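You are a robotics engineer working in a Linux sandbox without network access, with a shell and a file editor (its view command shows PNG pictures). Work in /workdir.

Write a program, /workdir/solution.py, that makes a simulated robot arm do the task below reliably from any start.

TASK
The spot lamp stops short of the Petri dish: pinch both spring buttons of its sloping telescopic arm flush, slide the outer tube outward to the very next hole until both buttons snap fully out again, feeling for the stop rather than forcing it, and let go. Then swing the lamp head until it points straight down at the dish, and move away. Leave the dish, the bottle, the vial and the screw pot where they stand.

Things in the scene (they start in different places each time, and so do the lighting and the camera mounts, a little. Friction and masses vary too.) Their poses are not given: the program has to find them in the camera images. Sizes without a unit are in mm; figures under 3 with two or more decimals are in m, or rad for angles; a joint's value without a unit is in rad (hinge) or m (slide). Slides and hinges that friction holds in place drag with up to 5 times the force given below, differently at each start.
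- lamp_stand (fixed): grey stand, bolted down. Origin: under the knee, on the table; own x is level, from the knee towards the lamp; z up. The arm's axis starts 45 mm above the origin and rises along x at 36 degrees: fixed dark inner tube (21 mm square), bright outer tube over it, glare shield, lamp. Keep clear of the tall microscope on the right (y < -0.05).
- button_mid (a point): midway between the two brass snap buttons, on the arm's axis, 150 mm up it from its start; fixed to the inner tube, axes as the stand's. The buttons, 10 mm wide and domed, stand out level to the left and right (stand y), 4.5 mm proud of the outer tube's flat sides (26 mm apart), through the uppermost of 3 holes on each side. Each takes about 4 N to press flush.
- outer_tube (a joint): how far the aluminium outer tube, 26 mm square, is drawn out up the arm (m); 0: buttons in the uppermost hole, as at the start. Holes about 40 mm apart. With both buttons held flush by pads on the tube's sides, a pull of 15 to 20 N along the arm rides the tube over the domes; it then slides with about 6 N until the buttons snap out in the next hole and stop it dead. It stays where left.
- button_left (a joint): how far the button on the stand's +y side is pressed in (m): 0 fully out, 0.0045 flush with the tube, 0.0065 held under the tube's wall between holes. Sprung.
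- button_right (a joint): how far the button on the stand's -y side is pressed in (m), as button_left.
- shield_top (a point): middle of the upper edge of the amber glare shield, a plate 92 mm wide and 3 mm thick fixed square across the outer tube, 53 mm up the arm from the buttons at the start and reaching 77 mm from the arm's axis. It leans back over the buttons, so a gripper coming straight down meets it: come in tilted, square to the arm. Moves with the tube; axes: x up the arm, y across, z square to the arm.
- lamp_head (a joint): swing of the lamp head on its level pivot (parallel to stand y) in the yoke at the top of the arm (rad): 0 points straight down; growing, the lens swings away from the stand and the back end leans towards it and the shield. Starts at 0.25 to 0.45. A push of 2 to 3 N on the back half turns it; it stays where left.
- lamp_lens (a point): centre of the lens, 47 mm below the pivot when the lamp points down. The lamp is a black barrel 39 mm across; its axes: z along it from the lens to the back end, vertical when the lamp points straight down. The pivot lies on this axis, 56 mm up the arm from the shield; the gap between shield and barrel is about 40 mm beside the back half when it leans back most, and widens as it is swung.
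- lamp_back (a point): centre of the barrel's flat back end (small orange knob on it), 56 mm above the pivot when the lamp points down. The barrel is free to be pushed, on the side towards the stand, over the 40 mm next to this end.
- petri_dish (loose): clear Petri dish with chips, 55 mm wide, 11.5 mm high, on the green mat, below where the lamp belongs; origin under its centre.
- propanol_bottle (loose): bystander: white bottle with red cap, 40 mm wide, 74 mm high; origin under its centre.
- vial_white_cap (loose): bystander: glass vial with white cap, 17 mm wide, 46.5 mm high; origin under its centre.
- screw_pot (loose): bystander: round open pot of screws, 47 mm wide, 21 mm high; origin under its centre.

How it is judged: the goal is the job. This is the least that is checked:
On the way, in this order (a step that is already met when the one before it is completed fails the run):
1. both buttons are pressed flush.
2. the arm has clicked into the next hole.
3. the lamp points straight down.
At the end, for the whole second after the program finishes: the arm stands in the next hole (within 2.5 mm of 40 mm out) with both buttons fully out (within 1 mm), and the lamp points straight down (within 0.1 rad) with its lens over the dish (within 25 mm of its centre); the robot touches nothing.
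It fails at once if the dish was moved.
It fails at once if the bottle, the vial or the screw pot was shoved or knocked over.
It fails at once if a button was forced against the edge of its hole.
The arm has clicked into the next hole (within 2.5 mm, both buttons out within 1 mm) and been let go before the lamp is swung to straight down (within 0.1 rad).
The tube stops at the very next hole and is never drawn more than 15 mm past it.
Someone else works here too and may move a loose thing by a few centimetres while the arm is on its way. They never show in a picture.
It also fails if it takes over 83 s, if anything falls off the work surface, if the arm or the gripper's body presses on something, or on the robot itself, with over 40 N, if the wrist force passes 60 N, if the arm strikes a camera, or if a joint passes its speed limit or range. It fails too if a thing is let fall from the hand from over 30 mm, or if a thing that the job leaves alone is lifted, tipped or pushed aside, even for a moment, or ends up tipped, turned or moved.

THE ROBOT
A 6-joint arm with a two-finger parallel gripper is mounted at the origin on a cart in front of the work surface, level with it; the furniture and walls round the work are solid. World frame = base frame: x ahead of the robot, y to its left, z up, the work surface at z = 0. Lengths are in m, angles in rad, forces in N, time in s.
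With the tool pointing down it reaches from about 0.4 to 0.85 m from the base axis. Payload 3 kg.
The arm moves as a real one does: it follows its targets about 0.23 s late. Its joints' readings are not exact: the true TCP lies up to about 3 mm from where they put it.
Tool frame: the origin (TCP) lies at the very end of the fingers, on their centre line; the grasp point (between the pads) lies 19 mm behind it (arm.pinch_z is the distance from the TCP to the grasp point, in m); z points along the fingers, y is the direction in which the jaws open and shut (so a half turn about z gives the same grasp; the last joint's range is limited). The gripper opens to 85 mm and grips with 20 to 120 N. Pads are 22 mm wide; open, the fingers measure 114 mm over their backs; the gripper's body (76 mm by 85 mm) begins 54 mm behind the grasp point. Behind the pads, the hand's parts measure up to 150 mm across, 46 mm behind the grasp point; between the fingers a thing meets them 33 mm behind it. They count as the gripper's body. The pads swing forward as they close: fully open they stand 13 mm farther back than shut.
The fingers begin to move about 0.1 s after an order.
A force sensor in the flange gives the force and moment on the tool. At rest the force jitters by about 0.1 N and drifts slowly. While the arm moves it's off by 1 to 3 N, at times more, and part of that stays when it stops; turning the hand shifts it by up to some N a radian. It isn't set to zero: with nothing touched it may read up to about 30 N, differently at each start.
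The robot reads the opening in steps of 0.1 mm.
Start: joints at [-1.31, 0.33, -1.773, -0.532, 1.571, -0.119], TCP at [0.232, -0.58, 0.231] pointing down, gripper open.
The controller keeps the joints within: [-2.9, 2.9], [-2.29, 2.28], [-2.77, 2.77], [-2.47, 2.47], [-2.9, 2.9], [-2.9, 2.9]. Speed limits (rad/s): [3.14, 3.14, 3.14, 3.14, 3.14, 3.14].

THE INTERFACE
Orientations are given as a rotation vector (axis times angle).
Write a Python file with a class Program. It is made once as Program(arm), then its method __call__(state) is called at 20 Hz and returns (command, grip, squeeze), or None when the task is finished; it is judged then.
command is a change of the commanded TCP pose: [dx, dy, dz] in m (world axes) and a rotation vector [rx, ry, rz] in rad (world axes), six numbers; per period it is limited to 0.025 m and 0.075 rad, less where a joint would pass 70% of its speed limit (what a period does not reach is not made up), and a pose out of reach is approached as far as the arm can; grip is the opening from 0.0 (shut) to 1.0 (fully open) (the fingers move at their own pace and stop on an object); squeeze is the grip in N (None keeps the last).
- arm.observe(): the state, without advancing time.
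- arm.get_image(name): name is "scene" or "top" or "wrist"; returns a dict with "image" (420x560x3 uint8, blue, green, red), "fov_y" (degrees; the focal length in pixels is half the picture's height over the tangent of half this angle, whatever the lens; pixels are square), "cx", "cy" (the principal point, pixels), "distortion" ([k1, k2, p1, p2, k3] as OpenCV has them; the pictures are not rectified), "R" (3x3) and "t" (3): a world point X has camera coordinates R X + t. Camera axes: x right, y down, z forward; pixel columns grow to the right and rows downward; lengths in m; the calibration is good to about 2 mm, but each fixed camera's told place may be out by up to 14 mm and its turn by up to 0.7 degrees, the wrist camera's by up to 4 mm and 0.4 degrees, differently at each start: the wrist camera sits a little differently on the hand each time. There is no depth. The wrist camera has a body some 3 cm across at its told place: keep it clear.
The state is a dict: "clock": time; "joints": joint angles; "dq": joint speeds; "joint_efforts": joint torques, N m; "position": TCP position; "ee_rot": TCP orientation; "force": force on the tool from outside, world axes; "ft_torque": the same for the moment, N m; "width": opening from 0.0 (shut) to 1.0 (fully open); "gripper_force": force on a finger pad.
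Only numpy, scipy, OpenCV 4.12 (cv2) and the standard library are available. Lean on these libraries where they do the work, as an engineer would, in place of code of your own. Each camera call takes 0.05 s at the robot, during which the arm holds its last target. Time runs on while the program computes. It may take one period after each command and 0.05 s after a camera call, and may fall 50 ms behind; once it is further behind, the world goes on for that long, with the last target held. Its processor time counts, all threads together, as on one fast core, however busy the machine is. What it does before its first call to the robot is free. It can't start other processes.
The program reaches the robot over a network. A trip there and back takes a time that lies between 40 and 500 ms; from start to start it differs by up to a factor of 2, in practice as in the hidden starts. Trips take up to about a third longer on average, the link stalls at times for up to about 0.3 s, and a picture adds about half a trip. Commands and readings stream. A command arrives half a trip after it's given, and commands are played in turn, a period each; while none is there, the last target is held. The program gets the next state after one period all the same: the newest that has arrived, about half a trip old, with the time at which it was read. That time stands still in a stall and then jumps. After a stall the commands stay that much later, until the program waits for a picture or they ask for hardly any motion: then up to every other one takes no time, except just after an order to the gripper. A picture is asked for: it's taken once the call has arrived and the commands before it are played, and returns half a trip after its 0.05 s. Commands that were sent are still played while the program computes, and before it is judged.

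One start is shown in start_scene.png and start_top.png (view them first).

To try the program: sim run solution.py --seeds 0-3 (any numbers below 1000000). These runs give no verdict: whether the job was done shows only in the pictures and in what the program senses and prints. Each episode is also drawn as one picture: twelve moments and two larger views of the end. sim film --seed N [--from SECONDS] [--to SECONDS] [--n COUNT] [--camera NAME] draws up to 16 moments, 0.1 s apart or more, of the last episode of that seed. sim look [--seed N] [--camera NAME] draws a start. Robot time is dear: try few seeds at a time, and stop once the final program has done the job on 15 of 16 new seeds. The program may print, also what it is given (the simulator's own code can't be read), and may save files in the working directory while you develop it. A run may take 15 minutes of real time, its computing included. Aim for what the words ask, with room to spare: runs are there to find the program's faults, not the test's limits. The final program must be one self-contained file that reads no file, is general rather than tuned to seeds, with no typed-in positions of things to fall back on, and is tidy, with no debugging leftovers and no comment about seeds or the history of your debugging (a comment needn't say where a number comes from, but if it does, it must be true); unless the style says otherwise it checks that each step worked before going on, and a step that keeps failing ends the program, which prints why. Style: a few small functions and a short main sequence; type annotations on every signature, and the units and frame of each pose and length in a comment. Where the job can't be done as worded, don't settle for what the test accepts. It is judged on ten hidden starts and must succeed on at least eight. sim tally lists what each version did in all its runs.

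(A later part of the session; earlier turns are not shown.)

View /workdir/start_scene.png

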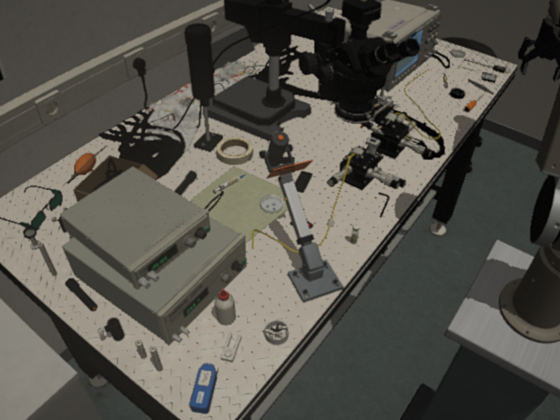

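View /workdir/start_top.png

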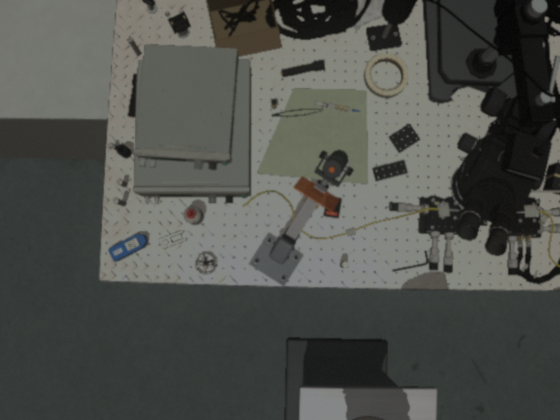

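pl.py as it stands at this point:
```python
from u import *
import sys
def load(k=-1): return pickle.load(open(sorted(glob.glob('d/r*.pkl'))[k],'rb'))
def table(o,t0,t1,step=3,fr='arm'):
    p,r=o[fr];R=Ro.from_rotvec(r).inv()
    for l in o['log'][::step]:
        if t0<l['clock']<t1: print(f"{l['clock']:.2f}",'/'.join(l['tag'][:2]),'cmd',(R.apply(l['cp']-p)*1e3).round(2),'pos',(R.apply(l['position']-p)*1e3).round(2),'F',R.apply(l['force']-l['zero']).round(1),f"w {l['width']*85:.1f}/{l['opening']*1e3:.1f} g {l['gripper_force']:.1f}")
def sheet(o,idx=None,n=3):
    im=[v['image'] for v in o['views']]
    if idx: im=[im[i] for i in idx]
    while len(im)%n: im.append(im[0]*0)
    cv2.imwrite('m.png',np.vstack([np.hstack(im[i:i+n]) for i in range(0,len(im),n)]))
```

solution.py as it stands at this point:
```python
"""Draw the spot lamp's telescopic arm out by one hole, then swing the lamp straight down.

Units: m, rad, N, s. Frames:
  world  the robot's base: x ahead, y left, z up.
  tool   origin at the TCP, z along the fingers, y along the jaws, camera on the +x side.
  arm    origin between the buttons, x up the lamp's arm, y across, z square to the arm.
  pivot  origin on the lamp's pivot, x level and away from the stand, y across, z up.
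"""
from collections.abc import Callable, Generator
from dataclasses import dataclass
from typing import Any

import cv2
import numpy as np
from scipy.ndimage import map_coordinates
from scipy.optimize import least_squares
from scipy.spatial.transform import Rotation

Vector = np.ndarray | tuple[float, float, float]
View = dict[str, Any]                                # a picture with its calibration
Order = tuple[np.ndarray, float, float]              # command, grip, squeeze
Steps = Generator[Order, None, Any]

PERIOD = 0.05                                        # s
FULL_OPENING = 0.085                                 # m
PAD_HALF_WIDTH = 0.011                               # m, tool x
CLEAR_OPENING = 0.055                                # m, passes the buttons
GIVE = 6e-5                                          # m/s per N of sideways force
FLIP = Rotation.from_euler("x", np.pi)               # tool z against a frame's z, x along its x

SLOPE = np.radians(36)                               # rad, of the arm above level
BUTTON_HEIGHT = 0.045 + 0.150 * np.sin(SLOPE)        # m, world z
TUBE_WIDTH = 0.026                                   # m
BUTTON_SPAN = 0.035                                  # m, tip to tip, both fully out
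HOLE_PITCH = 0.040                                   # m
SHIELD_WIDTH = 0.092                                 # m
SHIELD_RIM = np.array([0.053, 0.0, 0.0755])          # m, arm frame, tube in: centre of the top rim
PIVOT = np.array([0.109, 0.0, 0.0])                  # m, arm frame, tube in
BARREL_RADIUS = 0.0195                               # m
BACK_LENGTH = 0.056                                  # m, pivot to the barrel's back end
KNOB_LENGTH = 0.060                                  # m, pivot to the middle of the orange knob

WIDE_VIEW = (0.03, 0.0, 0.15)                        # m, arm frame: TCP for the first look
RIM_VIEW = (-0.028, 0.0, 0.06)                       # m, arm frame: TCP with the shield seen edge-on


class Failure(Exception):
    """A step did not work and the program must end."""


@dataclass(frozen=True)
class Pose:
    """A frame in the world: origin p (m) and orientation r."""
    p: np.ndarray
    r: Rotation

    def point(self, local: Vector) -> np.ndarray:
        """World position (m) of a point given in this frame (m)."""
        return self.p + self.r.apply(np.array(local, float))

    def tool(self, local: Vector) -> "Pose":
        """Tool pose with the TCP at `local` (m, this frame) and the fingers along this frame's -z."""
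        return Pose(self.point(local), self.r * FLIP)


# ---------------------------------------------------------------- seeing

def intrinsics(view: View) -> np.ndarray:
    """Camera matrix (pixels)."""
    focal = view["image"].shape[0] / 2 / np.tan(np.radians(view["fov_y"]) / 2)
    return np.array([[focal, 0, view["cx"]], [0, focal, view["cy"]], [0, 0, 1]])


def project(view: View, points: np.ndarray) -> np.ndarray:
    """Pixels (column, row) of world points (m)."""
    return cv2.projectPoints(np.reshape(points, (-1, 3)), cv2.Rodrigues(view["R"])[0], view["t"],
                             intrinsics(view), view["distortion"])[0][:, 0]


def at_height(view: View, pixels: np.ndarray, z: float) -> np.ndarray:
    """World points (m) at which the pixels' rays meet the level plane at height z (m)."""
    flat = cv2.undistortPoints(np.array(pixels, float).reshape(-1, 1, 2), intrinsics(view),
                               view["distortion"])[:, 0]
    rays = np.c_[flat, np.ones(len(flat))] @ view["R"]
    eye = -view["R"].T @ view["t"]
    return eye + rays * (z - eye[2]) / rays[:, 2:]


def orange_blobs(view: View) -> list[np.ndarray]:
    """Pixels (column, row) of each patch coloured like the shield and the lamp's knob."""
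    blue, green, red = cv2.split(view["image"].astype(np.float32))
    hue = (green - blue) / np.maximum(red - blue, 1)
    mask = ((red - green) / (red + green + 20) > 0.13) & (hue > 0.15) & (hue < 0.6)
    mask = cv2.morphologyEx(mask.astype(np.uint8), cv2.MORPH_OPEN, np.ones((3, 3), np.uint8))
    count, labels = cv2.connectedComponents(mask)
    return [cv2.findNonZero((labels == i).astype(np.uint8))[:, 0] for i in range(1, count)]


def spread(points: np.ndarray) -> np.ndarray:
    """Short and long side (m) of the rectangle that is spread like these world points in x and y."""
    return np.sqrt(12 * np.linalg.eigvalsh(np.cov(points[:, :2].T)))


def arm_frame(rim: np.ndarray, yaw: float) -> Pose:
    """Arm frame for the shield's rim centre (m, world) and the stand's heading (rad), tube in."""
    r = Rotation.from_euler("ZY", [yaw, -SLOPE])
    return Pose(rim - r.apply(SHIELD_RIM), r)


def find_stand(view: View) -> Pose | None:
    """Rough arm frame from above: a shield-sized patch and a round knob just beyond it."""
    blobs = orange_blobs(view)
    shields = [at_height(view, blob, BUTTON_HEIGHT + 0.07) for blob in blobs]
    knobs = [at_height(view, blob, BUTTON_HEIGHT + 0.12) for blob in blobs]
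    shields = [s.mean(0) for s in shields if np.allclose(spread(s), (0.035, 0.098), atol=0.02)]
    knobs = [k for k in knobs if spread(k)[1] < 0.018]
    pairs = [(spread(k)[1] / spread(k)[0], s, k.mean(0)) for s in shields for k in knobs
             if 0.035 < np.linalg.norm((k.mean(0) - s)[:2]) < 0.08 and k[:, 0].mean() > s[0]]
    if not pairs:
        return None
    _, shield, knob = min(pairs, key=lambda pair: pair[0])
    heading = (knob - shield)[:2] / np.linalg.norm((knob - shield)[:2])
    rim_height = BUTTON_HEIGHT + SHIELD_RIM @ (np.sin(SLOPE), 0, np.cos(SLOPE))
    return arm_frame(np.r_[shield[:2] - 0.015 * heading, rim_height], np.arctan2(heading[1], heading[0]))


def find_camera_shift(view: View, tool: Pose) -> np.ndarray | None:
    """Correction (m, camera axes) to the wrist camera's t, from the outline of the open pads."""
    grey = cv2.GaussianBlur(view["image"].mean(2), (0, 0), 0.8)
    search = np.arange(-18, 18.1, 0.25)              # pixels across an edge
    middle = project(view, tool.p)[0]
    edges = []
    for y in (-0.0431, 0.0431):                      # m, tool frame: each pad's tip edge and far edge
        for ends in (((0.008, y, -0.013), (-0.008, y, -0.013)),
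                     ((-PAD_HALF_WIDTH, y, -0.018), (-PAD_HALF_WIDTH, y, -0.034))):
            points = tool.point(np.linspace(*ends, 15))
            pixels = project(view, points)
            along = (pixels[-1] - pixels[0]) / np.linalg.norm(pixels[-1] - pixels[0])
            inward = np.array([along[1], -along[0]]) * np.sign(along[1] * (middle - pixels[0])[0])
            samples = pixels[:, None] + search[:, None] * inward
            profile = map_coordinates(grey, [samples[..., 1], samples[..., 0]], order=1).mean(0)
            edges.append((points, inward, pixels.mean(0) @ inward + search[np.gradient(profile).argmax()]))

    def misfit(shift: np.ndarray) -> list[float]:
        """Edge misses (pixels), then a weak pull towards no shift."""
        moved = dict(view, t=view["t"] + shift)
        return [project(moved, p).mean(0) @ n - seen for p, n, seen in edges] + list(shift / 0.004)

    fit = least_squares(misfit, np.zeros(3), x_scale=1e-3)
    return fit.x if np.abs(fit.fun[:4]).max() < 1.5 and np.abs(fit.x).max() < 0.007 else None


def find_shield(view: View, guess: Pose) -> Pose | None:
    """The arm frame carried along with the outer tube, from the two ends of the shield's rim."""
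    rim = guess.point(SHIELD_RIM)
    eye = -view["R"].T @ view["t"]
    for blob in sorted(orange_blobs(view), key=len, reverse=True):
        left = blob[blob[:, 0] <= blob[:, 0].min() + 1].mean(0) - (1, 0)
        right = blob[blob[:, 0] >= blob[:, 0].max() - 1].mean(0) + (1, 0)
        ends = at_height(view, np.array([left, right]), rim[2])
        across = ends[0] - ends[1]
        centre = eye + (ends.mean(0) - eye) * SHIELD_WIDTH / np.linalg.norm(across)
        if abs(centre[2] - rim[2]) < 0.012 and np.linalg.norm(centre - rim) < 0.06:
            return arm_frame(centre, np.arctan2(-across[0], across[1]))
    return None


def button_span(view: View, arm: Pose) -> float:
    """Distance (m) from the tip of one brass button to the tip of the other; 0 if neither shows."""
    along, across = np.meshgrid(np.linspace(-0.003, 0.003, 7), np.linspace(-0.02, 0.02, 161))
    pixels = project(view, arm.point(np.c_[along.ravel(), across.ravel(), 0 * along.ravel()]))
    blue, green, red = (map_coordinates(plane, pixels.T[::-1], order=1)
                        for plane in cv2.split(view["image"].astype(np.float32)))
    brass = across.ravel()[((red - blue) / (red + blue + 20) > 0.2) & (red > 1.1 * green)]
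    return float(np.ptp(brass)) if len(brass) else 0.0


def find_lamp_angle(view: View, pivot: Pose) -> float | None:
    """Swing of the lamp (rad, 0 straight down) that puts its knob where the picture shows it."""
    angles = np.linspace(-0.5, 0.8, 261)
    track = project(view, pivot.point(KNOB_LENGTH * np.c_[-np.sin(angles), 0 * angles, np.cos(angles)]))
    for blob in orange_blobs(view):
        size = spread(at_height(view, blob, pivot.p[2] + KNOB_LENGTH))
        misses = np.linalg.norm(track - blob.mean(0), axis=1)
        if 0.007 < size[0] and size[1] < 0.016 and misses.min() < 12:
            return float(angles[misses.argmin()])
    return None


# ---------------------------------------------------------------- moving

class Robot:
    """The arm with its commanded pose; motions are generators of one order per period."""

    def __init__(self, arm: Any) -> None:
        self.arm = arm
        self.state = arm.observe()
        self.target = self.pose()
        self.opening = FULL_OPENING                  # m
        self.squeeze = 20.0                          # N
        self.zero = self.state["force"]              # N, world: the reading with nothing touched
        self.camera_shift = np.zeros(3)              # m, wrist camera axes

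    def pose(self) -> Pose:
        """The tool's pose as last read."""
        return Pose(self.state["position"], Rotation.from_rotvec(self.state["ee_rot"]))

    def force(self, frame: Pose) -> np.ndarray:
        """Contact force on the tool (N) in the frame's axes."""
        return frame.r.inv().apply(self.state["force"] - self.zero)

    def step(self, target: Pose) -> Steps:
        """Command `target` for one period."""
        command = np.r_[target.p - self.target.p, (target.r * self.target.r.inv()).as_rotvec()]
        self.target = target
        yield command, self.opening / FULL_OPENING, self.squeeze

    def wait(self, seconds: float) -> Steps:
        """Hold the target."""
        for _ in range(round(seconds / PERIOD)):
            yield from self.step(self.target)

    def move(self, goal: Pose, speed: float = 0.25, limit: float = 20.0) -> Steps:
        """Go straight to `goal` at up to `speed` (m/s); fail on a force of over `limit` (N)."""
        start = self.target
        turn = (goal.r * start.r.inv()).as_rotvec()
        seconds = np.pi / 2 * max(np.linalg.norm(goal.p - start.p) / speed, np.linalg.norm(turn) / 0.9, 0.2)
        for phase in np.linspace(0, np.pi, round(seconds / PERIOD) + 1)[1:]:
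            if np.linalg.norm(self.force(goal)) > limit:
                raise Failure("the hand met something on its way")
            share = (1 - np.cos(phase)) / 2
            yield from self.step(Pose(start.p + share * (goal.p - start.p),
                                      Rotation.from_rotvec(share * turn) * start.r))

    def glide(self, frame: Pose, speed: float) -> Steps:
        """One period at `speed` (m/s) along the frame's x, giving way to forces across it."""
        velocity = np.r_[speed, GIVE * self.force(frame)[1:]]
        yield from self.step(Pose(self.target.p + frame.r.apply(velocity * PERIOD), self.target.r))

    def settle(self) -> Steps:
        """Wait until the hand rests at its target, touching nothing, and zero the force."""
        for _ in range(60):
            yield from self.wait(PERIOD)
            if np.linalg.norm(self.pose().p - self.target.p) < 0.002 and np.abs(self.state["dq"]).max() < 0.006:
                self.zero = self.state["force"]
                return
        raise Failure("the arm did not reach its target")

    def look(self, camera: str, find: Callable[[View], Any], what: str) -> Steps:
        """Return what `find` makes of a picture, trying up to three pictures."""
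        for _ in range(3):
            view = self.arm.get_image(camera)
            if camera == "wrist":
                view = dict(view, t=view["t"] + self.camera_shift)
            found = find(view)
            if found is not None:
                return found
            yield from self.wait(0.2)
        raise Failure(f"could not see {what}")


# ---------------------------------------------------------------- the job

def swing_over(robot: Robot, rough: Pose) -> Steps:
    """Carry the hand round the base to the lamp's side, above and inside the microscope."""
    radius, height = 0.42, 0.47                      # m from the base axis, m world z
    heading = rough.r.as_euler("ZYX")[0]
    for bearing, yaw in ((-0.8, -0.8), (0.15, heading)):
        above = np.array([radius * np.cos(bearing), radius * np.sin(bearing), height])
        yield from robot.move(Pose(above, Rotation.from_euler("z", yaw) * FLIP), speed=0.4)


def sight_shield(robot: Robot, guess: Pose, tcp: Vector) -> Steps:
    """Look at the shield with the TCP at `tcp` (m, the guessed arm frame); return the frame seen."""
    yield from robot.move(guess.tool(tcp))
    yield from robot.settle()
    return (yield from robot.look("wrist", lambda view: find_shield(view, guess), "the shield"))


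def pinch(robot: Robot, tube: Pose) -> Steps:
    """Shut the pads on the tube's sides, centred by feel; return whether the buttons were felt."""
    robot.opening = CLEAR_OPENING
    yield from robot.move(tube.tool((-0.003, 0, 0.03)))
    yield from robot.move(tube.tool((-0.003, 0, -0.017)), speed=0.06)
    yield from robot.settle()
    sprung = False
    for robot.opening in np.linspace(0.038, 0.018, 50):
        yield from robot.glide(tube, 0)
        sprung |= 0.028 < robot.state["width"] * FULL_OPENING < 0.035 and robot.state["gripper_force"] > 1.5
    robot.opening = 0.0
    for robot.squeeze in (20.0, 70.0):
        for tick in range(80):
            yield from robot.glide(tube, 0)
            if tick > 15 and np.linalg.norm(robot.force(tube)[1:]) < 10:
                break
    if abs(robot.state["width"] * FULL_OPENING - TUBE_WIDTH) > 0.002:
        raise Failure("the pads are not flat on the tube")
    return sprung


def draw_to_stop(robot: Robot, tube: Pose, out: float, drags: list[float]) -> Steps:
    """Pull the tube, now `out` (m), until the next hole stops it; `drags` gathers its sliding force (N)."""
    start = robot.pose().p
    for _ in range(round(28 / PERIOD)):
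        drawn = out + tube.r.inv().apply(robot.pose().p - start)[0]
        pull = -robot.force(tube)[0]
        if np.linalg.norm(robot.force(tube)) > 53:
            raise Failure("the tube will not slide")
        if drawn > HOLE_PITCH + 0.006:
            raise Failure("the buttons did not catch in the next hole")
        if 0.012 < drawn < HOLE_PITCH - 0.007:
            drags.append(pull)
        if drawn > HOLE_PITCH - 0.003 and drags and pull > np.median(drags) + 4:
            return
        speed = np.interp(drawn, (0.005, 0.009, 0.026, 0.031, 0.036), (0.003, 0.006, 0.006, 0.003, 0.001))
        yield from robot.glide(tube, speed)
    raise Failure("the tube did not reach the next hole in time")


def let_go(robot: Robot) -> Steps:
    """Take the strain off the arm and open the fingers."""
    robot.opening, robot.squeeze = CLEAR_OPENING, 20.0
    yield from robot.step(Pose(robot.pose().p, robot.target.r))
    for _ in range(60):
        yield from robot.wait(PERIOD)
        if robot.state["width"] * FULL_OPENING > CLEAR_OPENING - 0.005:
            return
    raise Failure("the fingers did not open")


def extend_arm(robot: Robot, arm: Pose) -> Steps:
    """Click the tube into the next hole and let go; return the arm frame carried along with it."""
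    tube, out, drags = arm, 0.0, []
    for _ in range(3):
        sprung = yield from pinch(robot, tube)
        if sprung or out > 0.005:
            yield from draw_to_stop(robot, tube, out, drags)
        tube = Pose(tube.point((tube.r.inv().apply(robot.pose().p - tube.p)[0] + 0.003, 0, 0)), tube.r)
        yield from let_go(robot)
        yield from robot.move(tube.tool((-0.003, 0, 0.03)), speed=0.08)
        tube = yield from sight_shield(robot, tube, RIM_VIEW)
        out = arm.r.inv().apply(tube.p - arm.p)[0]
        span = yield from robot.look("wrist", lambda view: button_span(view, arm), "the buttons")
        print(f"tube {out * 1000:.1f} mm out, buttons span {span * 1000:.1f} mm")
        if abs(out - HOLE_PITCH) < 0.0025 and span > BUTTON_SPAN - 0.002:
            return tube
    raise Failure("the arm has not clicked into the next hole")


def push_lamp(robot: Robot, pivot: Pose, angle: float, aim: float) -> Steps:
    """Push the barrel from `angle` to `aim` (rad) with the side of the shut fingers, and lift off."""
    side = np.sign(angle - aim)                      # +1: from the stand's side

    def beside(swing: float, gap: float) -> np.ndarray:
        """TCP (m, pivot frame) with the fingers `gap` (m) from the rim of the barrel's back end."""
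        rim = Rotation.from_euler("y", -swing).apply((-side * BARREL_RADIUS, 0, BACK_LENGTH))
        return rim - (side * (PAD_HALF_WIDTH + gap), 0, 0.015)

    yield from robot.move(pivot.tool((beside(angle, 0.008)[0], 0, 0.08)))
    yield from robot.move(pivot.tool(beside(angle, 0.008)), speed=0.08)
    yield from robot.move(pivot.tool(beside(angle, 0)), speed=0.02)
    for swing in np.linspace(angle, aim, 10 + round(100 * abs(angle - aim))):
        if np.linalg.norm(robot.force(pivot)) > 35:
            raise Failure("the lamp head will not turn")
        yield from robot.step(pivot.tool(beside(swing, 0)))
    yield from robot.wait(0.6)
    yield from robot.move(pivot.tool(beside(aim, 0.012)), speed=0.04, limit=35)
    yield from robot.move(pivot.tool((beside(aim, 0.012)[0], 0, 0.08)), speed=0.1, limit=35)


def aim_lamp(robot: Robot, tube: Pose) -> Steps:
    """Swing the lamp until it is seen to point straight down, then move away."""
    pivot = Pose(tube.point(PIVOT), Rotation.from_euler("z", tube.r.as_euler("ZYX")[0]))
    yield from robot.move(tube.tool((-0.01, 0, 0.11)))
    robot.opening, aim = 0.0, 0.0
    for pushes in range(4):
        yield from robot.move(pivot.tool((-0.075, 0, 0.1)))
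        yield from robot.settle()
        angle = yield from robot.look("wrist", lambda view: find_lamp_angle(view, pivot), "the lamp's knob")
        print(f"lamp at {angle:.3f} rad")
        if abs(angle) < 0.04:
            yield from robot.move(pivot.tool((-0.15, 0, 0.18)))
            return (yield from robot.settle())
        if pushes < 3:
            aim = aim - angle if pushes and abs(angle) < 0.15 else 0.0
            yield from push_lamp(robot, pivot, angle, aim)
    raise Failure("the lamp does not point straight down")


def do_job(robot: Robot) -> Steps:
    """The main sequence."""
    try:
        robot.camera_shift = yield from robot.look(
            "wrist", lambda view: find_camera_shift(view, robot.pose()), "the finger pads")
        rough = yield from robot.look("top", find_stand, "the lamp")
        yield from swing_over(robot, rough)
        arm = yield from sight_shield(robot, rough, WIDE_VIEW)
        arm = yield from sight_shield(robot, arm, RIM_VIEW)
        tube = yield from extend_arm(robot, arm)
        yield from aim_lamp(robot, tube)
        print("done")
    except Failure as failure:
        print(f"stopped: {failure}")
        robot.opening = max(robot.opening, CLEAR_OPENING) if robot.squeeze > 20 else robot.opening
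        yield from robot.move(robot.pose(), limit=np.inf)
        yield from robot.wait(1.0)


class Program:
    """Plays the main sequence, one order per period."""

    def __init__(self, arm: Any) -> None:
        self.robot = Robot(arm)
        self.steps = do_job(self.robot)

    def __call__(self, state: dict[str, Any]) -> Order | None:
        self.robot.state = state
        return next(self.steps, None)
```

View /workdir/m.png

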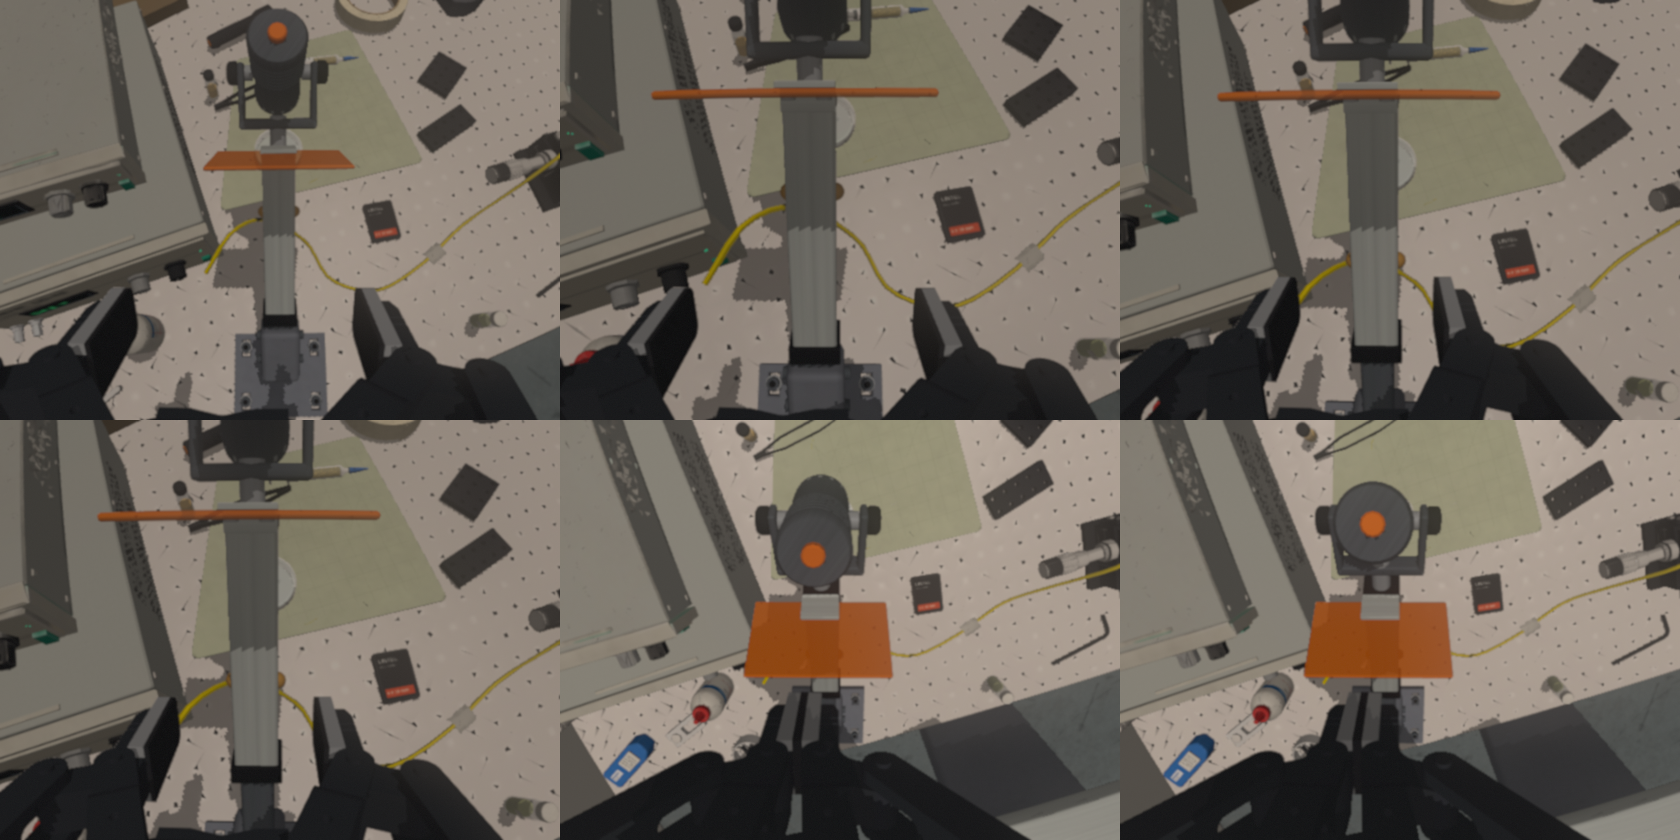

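```bash
cd /workdir; cat >> pl.py <<'E'
def summ(o):
    if 'arm' not in o: print('no arm'); return
    p,r=o['arm'];R=Ro.from_rotvec(r).inv(); L=o['log']
    P=np.array([R.apply(l['position']-p) for l in L])*1e3; F=np.array([R.apply(l['force']-l['zero']) for l in L]); N=np.linalg.norm(F,axis=1)
    T=lambda n:np.array([n in l['tag'] for l in L])
    d=T('draw_to_stop'); x=P[:,0]-P[d][0,0] if d.any() else P[:,0]
    if not d.any(): print('no draw'); return
    mid=d&(x>14)&(x<33); J=np.array([l['joints'] for l in L])
    w=np.array([l['width']*85 for l in L]); g=np.array([l['gripper_force'] for l in L])
    print(f"t {L[-1]['clock']:.0f} pinchF {N[T('pinch')].max():.0f} gfelt {g[T('pinch')&(w>28)&(w<35)].max():.1f} ride {-F[d&(x<10),0].min():.0f}/{N[d].max():.0f} drag {-np.median(F[mid,0]):.1f} stop {-F[(d|T('let_go'))&(x>36),0].min():.1f} at {x[d][-1]:.1f} y {P[mid,1][0]:.2f}..{P[mid,1][-1]:.2f} push {N[T('push_lamp')].max() if T('push_lamp').any() else 0:.0f} shift {(o['shift']*1e3).round(1)} rough {((p-o['rough'][0])*1e3).round()} j4 {J[:,3].min():.2f} j3 {J[:,2].min():.2f}")
E
sed -i 's/if tick > 15 and np.linalg.norm(robot.force(tube)\[1:\]) < 10:/if tick > 15 and np.linalg.norm(robot.force(tube)[1:]) < 14:/' solution.py; cat solution.py dev.py > t.py; sim run t.py --seeds 2-7; python3 -c "
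from pl import *
for k in range(-7,0): summ(load(k))"
```

```text
seed 2: ran (46.02 s)
  peaks (forces smoothed over 0.04 s; joint_speed as a share of its limit): {'wrist_N': 25.21, 'joint_speed': 0.59}
  printed:
    tube 40.9 mm out, buttons span 34.5 mm
    lamp at 0.355 rad
    lamp at 0.005 rad
    done
    /workdir/d/r1799218098179583898.pkl
seed 3: ran (51.15 s)
  peaks (forces smoothed over 0.04 s; joint_speed as a share of its limit): {'wrist_N': 37.0, 'joint_speed': 0.68}
  printed:
    tube 41.1 mm out, buttons span 33.5 mm
    lamp at 0.265 rad
    lamp at 0.000 rad
    done
    /workdir/d/r1799218102666649748.pkl
seed 4: ran (46.92 s)
  peaks (forces smoothed over 0.04 s; joint_speed as a share of its limit): {'wrist_N': 25.83, 'joint_speed': 0.55}
  printed:
    tube 40.9 mm out, buttons span 33.5 mm
    lamp at 0.360 rad
    lamp at -0.005 rad
    done
    /workdir/d/r1799218098948213208.pkl
seed 5: ran (46.61 s)
  peaks (forces smoothed over 0.04 s; joint_speed as a share of its limit): {'wrist_N': 29.03, 'joint_speed': 0.54}
  printed:
    tube 41.3 mm out, buttons span 34.2 mm
    lamp at 0.435 rad
    lamp at 0.000 rad
    done
    /workdir/d/r1799218097824626234.pkl
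seed 6: ran (44.95 s)
  peaks (forces smoothed over 0.04 s; joint_speed as a share of its limit): {'wrist_N': 25.26, 'joint_speed': 0.59}
  printed:
    tube 40.9 mm out, buttons span 33.8 mm
    lamp at 0.265 rad
    lamp at 0.000 rad
    done
    /workdir/d/r1799218146655747081.pkl
seed 7: ran (47.16 s)
  peaks (forces smoothed over 0.04 s; joint_speed as a share of its limit): {'wrist_N': 41.06, 'joint_speed': 0.52}
  printed:
    tube 40.8 mm out, buttons span 34.0 mm
    lamp at 0.345 rad
    lamp at 0.000 rad
    done
    /workdir/d/r1799218149180017257.pkl
seed 2 drawn, picture: /workdir/pics/film_12_2.png
seed 3 drawn, picture: /workdir/pics/film_12_3.png
seed 4 drawn, picture: /workdir/pics/film_12_4.png
seed 5 drawn, picture: /workdir/pics/film_12_5.png
seed 6 drawn, picture: /workdir/pics/film_12_6.png
seed 7 drawn, picture: /workdir/pics/film_12_7.png
6 run
t 46 pinchF 33 gfelt 4.8 ride 28/33 drag 13.3 stop 20.3 at 41.0 y -0.62..-0.71 push 7 shift [-1.6  1.9  0.3] rough [ 12. -18.  -1.] j4 -1.99 j3 -2.33
t 45 pinchF 24 gfelt 4.5 ride 24/30 drag 11.3 stop 17.3 at 41.3 y -0.16..-0.18 push 11 shift [ 2.1 -2.7  0.9] rough [ 3. -3. -1.] j4 -1.92 j3 -2.32
t 44 pinchF 22 gfelt 3.9 ride 22/26 drag 7.9 stop 13.8 at 40.9 y -0.28..-0.23 push 7 shift [1.6 2.7 1.6] rough [-5. -0. -0.] j4 -2.02 j3 -2.43
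t 45 pinchF 24 gfelt 4.3 ride 24/26 drag 10.7 stop 15.8 at 40.7 y -0.52..-0.67 push 11 shift [ 1.3 -1.   2.8] rough [15. -5. -1.] j4 -1.95 j3 -2.38
t 50 pinchF 19 gfelt 4.7 ride 26/37 drag 12.5 stop 19.2 at 40.8 y 0.05..0.03 push 9 shift [ 1.2  0.6 -1.2] rough [ 6. 16. -0.] j4 -2.11 j3 -2.50
t 43 pinchF 21 gfelt 4.8 ride 19/26 drag 6.3 stop 11.9 at 40.6 y -0.32..-0.38 push 10 shift [ 2.4  1.2 -2.3] rough [ 2.  4. -0.] j4 -2.03 j3 -2.41
t 46 pinchF 33 gfelt 4.8 ride 19/41 drag 7.0 stop 16.2 at 40.7 y -0.74..-0.89 push 5 shift [ 0.1  0.7 -0.6] rough [-1. -2. -1.] j4 -1.91 j3 -2.33
```

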